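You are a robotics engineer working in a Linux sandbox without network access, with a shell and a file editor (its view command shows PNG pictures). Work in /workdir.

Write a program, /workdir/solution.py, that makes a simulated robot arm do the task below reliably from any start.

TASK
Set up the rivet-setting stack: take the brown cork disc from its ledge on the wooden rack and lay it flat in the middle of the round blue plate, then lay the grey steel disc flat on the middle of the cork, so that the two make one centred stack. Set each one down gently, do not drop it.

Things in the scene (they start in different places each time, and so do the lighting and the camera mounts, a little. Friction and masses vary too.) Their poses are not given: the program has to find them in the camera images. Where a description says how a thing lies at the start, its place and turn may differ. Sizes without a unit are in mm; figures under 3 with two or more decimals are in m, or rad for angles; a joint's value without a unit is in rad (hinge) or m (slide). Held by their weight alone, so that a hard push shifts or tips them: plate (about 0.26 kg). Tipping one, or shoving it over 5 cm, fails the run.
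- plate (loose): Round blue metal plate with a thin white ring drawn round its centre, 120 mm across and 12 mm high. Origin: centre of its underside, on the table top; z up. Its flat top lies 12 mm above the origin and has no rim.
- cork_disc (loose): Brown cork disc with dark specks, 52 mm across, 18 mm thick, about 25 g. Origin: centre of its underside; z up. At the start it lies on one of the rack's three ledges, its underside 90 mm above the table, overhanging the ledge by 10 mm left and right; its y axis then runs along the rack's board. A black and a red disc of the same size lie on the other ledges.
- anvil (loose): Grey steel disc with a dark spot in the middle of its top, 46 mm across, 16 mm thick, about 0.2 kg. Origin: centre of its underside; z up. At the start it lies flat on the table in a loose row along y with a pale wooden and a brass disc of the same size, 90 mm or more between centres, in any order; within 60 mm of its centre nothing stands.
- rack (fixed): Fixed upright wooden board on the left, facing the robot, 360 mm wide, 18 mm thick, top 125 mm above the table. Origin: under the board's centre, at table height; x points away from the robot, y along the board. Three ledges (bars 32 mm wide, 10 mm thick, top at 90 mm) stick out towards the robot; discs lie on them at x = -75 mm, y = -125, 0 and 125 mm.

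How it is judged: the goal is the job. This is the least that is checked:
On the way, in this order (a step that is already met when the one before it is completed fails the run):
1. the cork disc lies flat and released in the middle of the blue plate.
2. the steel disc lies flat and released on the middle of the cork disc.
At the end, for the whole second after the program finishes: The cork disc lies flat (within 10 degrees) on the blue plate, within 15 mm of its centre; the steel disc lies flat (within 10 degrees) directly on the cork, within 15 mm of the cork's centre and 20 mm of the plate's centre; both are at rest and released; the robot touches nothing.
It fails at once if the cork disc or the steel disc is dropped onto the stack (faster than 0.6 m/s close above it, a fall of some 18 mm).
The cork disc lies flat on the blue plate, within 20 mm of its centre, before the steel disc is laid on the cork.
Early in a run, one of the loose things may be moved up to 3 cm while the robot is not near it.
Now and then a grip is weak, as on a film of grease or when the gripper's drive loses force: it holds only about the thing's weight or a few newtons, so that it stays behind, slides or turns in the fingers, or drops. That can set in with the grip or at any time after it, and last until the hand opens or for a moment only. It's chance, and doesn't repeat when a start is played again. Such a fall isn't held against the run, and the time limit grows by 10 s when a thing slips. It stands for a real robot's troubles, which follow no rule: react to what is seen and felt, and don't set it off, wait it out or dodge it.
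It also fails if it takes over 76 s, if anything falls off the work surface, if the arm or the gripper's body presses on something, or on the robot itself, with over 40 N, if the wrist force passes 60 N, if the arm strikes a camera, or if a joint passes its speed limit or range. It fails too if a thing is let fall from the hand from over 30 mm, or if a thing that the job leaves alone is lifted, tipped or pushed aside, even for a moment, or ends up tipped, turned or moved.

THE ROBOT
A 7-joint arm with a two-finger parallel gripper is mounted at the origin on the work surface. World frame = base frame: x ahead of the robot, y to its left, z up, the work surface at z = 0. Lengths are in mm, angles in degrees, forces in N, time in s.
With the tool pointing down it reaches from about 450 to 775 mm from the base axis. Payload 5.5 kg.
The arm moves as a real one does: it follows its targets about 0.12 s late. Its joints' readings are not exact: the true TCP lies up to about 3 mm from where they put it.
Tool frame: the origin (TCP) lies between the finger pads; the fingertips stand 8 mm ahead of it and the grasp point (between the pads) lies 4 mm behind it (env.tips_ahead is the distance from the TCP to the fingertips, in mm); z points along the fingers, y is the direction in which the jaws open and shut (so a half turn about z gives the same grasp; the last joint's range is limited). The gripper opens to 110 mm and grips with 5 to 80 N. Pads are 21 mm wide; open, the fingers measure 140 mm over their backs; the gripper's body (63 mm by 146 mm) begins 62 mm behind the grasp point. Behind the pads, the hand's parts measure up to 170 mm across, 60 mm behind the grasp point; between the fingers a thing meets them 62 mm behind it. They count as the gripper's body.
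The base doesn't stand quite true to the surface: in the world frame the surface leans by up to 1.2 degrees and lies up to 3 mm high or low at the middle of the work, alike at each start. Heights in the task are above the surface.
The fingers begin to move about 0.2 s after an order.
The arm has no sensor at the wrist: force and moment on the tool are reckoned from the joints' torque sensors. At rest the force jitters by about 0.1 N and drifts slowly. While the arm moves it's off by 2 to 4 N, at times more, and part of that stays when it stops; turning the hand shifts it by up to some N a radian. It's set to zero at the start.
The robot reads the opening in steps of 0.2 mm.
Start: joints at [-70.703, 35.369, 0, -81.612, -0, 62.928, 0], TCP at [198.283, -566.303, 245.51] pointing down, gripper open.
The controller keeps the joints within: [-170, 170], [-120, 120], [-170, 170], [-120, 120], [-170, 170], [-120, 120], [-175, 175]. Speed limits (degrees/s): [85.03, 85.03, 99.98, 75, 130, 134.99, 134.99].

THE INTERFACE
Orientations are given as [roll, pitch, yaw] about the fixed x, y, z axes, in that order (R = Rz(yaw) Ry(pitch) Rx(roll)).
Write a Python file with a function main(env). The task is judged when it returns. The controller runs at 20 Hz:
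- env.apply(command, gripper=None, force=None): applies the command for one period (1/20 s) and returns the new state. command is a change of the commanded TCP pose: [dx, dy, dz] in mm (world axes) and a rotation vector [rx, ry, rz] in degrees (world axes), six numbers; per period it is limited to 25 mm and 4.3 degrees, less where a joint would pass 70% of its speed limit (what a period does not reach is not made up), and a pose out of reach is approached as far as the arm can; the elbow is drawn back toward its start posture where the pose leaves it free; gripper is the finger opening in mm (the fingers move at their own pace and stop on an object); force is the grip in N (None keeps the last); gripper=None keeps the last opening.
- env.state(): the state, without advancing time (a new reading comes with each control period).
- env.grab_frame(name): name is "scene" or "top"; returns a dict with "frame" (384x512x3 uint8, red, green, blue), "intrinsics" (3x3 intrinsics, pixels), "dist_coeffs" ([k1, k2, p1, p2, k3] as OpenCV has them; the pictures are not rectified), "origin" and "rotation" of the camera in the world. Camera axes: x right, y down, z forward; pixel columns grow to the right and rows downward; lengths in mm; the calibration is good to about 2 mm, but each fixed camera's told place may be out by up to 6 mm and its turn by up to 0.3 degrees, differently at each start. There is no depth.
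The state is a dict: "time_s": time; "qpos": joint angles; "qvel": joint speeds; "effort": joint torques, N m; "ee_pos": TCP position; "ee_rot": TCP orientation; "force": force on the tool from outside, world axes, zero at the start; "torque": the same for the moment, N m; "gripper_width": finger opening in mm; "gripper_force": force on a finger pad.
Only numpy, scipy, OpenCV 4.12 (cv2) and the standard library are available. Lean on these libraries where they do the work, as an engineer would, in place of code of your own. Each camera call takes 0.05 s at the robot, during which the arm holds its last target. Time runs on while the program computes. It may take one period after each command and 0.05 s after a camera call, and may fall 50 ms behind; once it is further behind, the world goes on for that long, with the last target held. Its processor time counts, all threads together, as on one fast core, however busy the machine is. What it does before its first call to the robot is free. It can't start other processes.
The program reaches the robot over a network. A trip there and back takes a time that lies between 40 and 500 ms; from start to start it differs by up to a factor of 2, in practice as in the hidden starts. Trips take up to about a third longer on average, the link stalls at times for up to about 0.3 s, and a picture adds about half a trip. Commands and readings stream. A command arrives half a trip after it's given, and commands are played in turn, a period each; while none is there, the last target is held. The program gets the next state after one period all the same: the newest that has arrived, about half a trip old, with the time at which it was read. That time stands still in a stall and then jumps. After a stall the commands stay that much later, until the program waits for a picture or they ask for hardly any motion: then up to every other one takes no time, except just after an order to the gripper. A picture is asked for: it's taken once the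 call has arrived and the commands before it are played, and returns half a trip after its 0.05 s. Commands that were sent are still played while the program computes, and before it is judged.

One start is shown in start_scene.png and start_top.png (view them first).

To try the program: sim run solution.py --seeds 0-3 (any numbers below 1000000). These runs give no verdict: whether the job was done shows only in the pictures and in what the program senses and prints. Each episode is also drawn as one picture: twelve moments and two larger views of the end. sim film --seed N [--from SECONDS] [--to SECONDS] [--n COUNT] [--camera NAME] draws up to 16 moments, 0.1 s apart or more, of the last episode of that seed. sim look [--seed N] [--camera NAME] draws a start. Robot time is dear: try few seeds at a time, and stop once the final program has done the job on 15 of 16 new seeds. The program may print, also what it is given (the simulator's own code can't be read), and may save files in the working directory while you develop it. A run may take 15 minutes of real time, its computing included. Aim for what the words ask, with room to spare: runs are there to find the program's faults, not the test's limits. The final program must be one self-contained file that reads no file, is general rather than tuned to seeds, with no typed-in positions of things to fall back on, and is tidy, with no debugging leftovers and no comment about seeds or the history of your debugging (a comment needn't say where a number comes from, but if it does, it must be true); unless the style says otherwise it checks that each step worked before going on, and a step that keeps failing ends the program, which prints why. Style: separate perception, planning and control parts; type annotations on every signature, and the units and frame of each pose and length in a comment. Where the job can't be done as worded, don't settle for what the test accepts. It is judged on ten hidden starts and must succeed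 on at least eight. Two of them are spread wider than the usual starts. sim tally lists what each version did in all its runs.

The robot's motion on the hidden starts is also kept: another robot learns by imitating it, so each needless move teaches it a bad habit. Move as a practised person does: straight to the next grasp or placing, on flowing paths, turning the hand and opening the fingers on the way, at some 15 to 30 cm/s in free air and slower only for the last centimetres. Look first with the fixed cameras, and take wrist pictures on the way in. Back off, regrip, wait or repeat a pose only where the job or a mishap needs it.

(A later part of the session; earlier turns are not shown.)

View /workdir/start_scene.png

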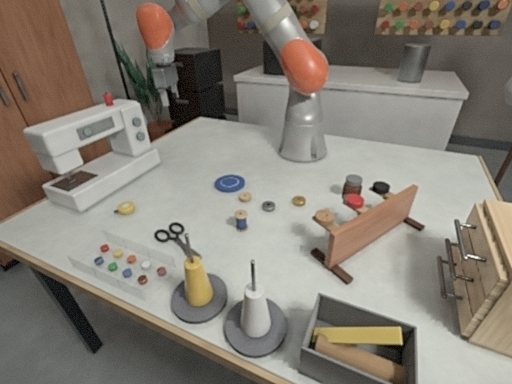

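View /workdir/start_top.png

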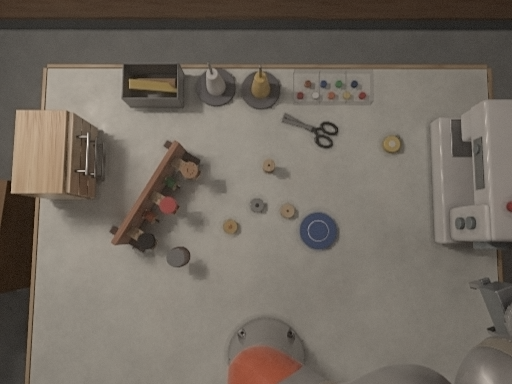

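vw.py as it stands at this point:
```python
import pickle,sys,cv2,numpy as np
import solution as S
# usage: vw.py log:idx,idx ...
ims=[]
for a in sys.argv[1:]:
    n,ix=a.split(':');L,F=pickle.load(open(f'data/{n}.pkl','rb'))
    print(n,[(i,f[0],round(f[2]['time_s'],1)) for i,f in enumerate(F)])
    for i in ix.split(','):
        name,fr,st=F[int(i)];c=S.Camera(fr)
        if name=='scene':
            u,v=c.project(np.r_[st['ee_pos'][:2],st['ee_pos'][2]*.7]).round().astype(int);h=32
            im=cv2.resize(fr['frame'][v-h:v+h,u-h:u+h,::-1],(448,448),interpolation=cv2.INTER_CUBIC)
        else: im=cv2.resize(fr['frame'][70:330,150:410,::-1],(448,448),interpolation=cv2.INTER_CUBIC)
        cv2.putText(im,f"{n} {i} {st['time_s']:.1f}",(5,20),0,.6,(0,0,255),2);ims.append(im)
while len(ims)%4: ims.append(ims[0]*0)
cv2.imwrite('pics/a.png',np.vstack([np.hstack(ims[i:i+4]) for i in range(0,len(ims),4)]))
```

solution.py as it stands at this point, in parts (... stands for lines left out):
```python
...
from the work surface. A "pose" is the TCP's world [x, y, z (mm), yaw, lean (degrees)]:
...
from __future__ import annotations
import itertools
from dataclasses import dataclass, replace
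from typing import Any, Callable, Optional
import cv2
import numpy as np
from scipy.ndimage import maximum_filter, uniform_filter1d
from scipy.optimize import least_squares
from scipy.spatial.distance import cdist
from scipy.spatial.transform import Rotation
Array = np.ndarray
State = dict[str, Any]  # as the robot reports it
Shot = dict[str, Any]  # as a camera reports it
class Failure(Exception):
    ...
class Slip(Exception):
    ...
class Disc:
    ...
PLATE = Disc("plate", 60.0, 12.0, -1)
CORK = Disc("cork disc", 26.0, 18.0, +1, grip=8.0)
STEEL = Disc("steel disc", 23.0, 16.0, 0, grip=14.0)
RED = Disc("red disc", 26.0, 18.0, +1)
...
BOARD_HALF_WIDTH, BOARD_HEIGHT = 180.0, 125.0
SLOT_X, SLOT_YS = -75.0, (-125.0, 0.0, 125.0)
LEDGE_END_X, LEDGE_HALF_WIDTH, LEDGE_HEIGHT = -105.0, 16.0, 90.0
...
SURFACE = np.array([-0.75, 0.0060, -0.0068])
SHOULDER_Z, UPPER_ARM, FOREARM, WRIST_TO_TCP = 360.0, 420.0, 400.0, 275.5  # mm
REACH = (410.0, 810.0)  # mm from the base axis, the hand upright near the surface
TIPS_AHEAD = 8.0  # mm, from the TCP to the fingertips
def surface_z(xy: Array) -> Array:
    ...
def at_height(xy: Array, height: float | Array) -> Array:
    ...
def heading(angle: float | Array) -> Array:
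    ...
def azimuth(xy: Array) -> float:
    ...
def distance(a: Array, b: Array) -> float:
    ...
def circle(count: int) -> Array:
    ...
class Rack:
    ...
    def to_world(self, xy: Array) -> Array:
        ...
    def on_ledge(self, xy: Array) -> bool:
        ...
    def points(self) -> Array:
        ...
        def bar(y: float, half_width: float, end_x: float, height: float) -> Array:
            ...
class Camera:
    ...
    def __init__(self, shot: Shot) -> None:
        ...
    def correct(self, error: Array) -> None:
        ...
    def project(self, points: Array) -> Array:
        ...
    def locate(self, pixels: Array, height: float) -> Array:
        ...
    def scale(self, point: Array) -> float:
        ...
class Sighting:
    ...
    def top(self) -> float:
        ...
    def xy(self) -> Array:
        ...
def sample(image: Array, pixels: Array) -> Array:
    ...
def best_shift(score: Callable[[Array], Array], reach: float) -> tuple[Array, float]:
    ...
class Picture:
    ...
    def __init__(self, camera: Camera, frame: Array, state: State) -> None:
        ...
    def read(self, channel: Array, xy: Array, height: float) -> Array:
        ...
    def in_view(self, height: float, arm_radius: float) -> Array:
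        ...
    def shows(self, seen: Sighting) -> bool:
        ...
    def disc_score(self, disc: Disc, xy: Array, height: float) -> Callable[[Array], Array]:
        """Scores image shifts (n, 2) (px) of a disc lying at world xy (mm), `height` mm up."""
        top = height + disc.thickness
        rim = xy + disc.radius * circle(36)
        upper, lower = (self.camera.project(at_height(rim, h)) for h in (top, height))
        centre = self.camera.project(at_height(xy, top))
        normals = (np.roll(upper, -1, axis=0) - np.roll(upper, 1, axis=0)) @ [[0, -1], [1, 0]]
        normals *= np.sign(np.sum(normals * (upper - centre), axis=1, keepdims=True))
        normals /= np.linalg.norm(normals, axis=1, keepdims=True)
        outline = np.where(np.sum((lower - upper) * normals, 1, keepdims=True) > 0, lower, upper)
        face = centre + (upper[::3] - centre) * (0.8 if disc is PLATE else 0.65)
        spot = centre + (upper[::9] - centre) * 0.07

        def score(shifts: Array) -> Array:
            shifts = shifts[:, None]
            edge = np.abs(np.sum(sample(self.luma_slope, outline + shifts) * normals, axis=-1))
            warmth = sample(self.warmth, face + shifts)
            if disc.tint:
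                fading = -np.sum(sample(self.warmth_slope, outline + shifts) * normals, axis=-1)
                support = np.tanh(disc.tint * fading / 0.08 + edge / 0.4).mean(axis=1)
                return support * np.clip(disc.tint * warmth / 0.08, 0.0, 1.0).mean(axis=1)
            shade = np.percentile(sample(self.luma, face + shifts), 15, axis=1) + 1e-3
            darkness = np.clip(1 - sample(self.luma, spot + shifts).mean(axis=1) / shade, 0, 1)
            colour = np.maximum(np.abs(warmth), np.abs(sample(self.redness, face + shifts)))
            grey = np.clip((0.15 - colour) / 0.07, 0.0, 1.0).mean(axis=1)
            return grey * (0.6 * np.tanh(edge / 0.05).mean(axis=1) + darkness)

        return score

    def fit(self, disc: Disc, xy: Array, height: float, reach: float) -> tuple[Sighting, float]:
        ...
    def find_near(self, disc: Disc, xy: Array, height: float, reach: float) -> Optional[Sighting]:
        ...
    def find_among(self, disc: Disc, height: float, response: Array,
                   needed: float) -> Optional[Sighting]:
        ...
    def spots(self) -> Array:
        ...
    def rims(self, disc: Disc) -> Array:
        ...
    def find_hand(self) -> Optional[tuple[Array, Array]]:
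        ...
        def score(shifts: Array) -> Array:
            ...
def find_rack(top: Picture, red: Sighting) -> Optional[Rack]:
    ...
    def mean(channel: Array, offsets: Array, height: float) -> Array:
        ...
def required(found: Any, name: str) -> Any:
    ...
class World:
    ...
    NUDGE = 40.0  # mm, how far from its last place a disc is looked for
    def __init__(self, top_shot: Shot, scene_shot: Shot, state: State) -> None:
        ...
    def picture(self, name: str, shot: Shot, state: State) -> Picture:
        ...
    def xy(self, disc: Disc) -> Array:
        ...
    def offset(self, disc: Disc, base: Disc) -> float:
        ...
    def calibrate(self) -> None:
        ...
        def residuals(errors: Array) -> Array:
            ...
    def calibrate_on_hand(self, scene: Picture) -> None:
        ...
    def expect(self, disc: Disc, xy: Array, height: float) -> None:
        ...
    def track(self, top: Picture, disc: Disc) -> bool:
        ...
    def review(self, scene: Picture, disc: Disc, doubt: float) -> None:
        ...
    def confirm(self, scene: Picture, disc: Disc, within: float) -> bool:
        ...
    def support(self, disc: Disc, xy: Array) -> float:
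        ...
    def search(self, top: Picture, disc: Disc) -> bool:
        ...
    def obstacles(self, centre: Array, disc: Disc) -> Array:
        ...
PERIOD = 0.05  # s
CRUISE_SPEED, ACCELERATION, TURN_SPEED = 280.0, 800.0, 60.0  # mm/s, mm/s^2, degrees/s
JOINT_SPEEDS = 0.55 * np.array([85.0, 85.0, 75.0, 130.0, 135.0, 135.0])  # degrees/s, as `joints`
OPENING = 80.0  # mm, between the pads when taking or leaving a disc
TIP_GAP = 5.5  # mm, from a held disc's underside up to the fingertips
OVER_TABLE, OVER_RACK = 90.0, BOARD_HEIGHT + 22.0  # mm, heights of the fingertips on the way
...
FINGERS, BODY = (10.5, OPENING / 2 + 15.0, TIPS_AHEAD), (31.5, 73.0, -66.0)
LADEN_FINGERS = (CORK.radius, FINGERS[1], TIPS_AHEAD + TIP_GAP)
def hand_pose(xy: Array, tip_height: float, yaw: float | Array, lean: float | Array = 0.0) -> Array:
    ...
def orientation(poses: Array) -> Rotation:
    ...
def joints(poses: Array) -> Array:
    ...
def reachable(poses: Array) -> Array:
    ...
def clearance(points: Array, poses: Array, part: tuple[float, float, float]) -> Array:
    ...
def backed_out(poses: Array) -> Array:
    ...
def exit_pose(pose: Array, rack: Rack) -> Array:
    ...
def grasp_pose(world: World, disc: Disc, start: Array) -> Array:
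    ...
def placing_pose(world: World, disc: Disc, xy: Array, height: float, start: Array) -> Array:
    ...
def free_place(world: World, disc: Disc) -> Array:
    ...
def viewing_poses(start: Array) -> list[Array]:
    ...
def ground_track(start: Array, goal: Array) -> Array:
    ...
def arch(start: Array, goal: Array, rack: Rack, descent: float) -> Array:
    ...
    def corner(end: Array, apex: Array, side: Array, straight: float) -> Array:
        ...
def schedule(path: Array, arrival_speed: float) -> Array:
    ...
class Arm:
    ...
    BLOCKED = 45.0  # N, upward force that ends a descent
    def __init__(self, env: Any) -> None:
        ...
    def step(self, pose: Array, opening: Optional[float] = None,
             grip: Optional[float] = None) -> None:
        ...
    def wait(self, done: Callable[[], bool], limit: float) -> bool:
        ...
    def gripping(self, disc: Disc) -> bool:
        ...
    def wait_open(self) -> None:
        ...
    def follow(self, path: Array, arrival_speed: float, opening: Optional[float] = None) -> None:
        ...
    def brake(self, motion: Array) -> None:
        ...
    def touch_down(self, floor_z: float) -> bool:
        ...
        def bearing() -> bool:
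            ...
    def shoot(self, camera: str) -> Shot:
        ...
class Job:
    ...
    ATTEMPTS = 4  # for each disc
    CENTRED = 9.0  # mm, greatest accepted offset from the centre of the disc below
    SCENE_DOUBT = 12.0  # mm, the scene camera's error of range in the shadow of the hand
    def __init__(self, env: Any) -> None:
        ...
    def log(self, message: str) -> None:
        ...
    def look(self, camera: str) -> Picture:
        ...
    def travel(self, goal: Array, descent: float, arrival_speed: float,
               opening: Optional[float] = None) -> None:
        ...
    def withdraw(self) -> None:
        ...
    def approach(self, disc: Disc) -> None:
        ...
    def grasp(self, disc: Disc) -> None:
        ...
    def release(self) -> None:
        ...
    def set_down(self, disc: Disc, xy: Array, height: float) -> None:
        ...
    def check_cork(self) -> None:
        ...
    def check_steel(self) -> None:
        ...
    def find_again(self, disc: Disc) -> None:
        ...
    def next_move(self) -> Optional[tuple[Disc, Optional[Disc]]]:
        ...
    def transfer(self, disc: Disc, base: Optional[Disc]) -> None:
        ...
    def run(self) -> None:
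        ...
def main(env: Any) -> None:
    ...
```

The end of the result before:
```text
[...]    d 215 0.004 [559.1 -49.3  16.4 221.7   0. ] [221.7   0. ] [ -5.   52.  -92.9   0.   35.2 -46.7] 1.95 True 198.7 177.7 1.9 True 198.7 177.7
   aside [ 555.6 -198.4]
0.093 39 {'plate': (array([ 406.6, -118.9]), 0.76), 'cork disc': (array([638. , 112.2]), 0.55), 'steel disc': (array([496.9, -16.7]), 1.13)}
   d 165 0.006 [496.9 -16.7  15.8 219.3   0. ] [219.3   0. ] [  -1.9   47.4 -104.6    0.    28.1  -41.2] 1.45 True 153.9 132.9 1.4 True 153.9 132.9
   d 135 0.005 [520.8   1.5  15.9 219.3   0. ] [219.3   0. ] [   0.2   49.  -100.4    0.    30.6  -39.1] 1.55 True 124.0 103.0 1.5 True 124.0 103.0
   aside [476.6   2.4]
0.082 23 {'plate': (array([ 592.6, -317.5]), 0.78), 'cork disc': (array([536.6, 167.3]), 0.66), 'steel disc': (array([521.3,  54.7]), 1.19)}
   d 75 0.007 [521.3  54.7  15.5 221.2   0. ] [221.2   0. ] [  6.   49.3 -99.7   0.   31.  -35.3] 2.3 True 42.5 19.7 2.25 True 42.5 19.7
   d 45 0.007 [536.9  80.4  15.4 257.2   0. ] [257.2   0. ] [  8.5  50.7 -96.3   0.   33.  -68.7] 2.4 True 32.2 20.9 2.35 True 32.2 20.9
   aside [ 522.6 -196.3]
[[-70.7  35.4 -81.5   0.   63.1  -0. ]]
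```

```bash
cd /workdir; cat > t4.py <<'E'
import pickle,glob,time,numpy as np,cv2
import solution as S
np.set_printoptions(suppress=True,precision=1,linewidth=200)
ims=[]
for f in sorted(glob.glob('data/p*.pkl')):
    d=pickle.load(open(f,'rb'))
    w=S.World(d['top'],d['scene'],d['s']);t=w.first
    ax=S.heading(w.rack.yaw+np.array([0,90.]))
    slot=w.rack.to_world(np.array([-75,w.rack.cork_y]))
    print(ax@(w.xy(S.CORK)-slot),[ax@(b.xy-a.xy) for a,b in w.pairs])
    row=[]
    for name,p in (('top',t),('scene',w.picture('scene',d['scene'],d['s']))):
        c=p.camera;px=c.project(S.at_height(w.xy(S.CORK),108));u,v=px.round().astype(int)
        g=lambda im:cv2.resize(im[v-14:v+14,u-14:u+14],(224,224),interpolation=cv2.INTER_CUBIC)
        a=g(d[name]['frame'][...,::-1]).copy();b=cv2.cvtColor(np.clip(g(p.warmth)*500+30,0,255).astype(np.uint8),cv2.COLOR_GRAY2BGR)
        for im in(a,b):
            for q in c.project(S.at_height(w.xy(S.CORK)+26*S.circle(18),108)): cv2.circle(im,((q-[u-14,v-14]+.5)*8-.5).round().astype(int).tolist(),1,(0,255,0),-1)
        row+=[a,b]
    ims.append(np.vstack(row))
cv2.imwrite('pics/a.png',np.hstack(ims))
E
python3 t4.py
```

View /workdir/pics/a.png

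```text
[-3.8 -0.5] [array([-2.2, -0.1]), array([3. , 0.4]), array([-1. , -0.3])]
[-1.3  0.9] [array([-0.8, -0.2]), array([-0.1, -0.1]), array([3.2, 1.4])]
[1.1 1.1] [array([-1.4,  0.3]), array([-0. , -0.1]), array([1.3, 0.3])]
[ 0.4 -0.4] [array([-1. , -0.6]), array([ 0.9, -0.2]), array([0.4, 0. ])]
[1.4 1.1] [array([-0.3,  1. ]), array([-0.1,  0.1]), array([ 0.1, -1. ])]
[-0.8  0.1] [array([-0.8, -0.1]), array([ 1.4, -0.1]), array([-0.6, -0.3])]
[-3.6  0.3] [array([-1.7,  0.4]), array([ 3. , -0.7]), array([-3.2,  1.1])]
[0.4 1.8] [array([-2.5,  1.4]), array([ 2.4, -0.9]), array([-0. , -0.1])]
```

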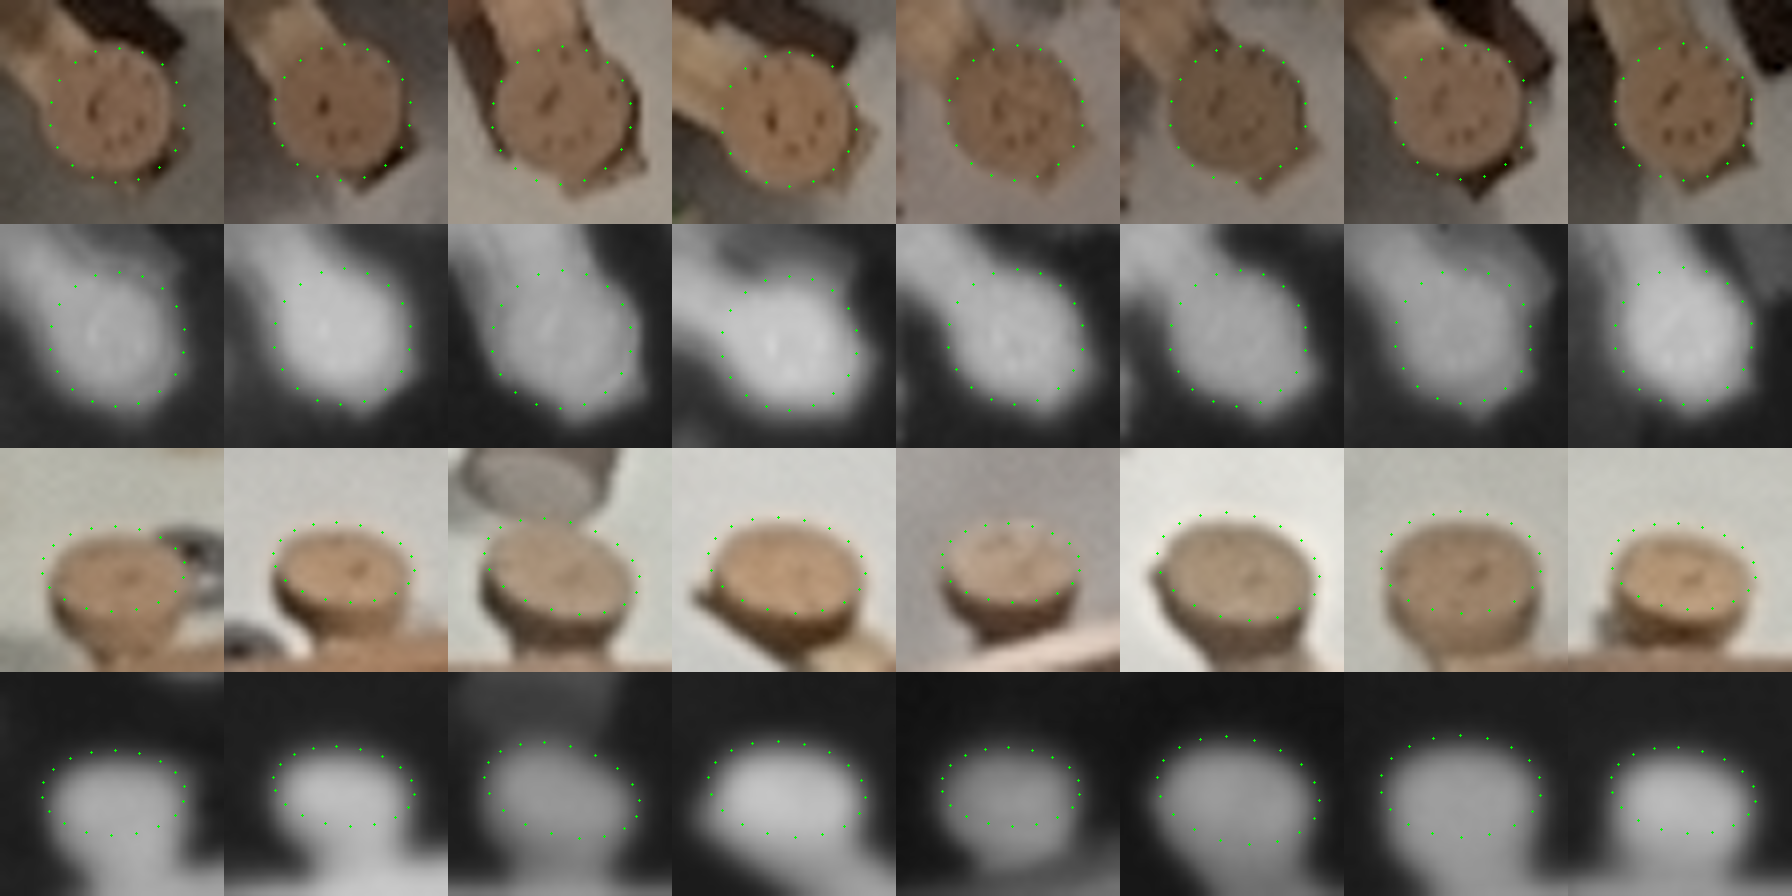

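```bash
cd /workdir; cat > t5.py <<'E'
import pickle,glob,numpy as np,itertools,types,sys
np.set_printoptions(suppress=True,precision=1,linewidth=200)
src=open('solution.py').read()
D=[pickle.load(open(f,'rb')) for f in sorted(glob.glob('data/p*.pkl'))]
RR=[(pickle.load(open(f'data/{n}.pkl','rb'))[1],i,j) for n,i,j in (('r399210',11,12),('r381637',8,9),('r381637',17,18),('r406076',5,6))]
for shrink,c,e,rim in itertools.product((0,1.2),(.08,.16),(.4,.15),(0,.25)):
    s=src.replace("rim = xy + disc.radius * circle(36)",f"rim = xy + (disc.radius-{shrink}) * circle(36)").replace("fading / 0.08 + edge / 0.4).mean(axis=1)",f"fading / {c} + edge / {e}).mean(axis=1)+{rim}*np.tanh(np.abs(np.sum(sample(self.luma_slope, upper + shifts) * normals, axis=-1))/.08).mean(axis=1)")
    S=types.ModuleType('S');sys.modules['S']=S;exec(s,S.__dict__)
    A=[];B=[];sc=[];C=[];P=[];E=[]
    for d in D:
        w=S.World(d['top'],d['scene'],d['s']);ax=S.heading(w.rack.yaw+np.array([0,90.]))
        A.append(ax@(w.xy(S.CORK)-w.rack.to_world(np.array([-75,w.rack.cork_y]))));B+=[b.xy-a.xy for a,b in w.pairs];sc.append(w.first.fit(S.CORK,w.xy(S.CORK),90,3)[1])
    for F,i,j in RR:
        w=S.World(F[0][1],F[1][1],F[1][2]);w.calibrate_on_hand(w.picture('scene',*F[2][1:]))
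        t=w.picture('top',*F[j][1:]);p=w.picture('scene',*F[i][1:]);w.calibrate_on_hand(p);w.track(t,S.PLATE)
        ck=t.fit(S.CORK,w.xy(S.PLATE),12,15)[0].xy
        C.append(p.fit(S.CORK,ck,12,15)[0].xy-ck);q=p.fit(S.PLATE,ck,0,40);P.append([*(q[0].xy-w.xy(S.PLATE)),q[1]*10])
        E.append(w.picture('top',*F[4][1:]).fit(S.CORK,w.xy(S.CORK),90,40)[1])
    rms=lambda a:np.sqrt((np.array(a)**2).mean(0))
    print(shrink,c,e,rim,'slot',rms(A),np.abs(A).max().round(1),'pair',rms(B),'min %.2f empty %.2f'%(min(sc),max(E)),'cork',rms(C),'plate',rms(P))
E
OMP_NUM_THREADS=1 python3 t5.py
```

```text
0 0.08 0.4 0 slot [2.  0.9] 3.8 pair [1.4 1.1] min 0.52 empty 0.47 cork [4.3 3.2] plate [4.7 2.5 3.8]
0 0.08 0.4 0.25 slot [2.  1.1] 3.3 pair [1.5 1.3] min 0.69 empty 0.59 cork [4.5 3.2] plate [4.3 2.1 5.1]
0 0.08 0.15 0 slot [1.6 1. ] 3.0 pair [1.2 1. ] min 0.70 empty 0.58 cork [4.8 3.9] plate [3.2 1.7 5.5]
0 0.08 0.15 0.25 slot [2.1 1. ] 3.2 pair [1.5 1.4] min 0.88 empty 0.70 cork [4.4 4.3] plate [4.6 2.3 6.8]
0 0.16 0.4 0 slot [1.7 0.6] 3.1 pair [1.2 0.8] min 0.38 empty 0.35 cork [3.6 3.4] plate [3.4 2.  3.1]
0 0.16 0.4 0.25 slot [2.3 1. ] 3.7 pair [1.7 1.4] min 0.57 empty 0.48 cork [3.8 3.2] plate [3.6 2.2 4.4]
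0 0.16 0.15 0 slot [1.6 0.9] 3.0 pair [1.1 0.9] min 0.62 empty 0.50 cork [4.8 4.2] plate [2.  0.8 5.3]
0 0.16 0.15 0.25 slot [2.4 1. ] 4.5 pair [1.7 1.3] min 0.78 empty 0.64 cork [4.3 3.7] plate [1.5 1.2 6.6]
1.2 0.08 0.4 0 slot [2.9 0.6] 6.0 pair [1.5 1.3] min 0.52 empty 0.47 cork [4.7 3.5] plate [4.5 2.4 3.9]
1.2 0.08 0.4 0.25 slot [2.2 0.6] 4.3 pair [1.6 1.3] min 0.69 empty 0.59 cork [3.9 3. ] plate [3.3 1.5 5.1]
1.2 0.08 0.15 0 slot [2.2 0.9] 4.2 pair [1.3 1.3] min 0.71 empty 0.59 cork [3.6 4.9] plate [3.  1.6 5.6]
1.2 0.08 0.15 0.25 slot [1.5 0.9] 2.1 pair [1.8 1.4] min 0.88 empty 0.71 cork [3.8 2.7] plate [2.5 1.3 7. ]
1.2 0.16 0.4 0 slot [2.9 1. ] 6.3 pair [1.7 1.3] min 0.39 empty 0.35 cork [4.3 3.6] plate [3.3 1.6 3.2]
1.2 0.16 0.4 0.25 slot [1.8 0.5] 3.2 pair [1.5 1.3] min 0.57 empty 0.47 cork [3.5 3.3] plate [2.1 1.4 4.6]
1.2 0.16 0.15 0 slot [2.  0.9] 4.3 pair [1.3 1.2] min 0.61 empty 0.49 cork [3.5 5.2] plate [1.8 1.3 5.4]
1.2 0.16 0.15 0.25 slot [1.8 0.9] 4.2 pair [1.6 1.3] min 0.77 empty 0.64 cork [3.6 4.6] plate [1.9 1.  6.7]
```

```bash
cd /workdir; python3 - <<'E'
s=open('solution.py').read()
s=s.replace("fading / 0.08 + edge / 0.4","fading / 0.16 + edge / 0.15")
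s=s.replace("face = centre + (upper[::3] - centre) * (0.8 if disc is PLATE else 0.65)","face = centre + (upper[::3] - centre) * (0.8 if disc.tint else 0.65)")
open('solution.py','w').write(s)
E
cat > t6.py <<'E'
import pickle,glob,numpy as np,solution as S
np.set_printoptions(suppress=True,precision=2,linewidth=200)
for n in ('r399210','r381637','r393049','r406076'):
    F=pickle.load(open(f'data/{n}.pkl','rb'))[1];w=S.World(F[0][1],F[1][1],F[1][2]);xy=w.xy(S.CORK);o=[]
    for i in (0,4,1,2,5):
        p=w.picture(F[i][0],*F[i][1:]);s,sc=p.fit(S.CORK,xy,90,5 if F[i][0]=='scene' else 40)
        ov=p.read(p.warmth,s.xy+np.array([[-21],[0],[21]])*S.heading(w.rack.yaw+90),108)
        print(n,F[i][0],'empty' if i>3 else 'there',round(sc,2),s.xy-xy,ov)
E
python3 t6.py
```

```text
r399210 top there 0.68 [0. 0.] [0.25 0.27 0.2 ]
r399210 top empty 0.5 [6.04 6.07] [0.22 0.28 0.12]
r399210 scene there 0.67 [-0.  0.] [0.18 0.24 0.16]
r399210 scene there 0.71 [-0.  0.] [0.15 0.21 0.12]
r399210 scene empty 0.22 [4.68 4.33] [ 0.24  0.19 -0.01]
r381637 top there 0.66 [0. 0.] [0.27 0.33 0.26]
r381637 top empty 0.45 [14.29 32.42] [0.09 0.28 0.09]
r381637 scene there 0.82 [-0. -0.] [0.3  0.32 0.21]
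r381637 scene there 0.83 [-1.3  -1.41] [0.28 0.29 0.16]
r381637 scene empty 0.23 [ 9.   11.87] [ 0.27  0.13 -0.03]
r393049 top there 0.64 [0. 0.] [0.24 0.32 0.24]
r393049 top empty 0.42 [17.62  9.58] [0.07 0.31 0.16]
r393049 scene there 0.69 [0. 0.] [0.24 0.31 0.19]
r393049 scene there 0.72 [ 0.22 -0.55] [0.23 0.32 0.19]
r393049 scene empty 0.24 [18.73  2.47] [0.13 0.29 0.04]
r406076 top there 0.62 [0. 0.] [0.19 0.28 0.21]
r406076 top empty 0.45 [-4.8  -6.26] [0.09 0.31 0.15]
r406076 scene there 0.62 [-1.12  0.18] [0.22 0.28 0.19]
r406076 scene there 0.59 [-0.9  -0.36] [0.18 0.24 0.15]
r406076 scene empty 0.39 [16.8   4.23] [0.08 0.33 0.07]
```

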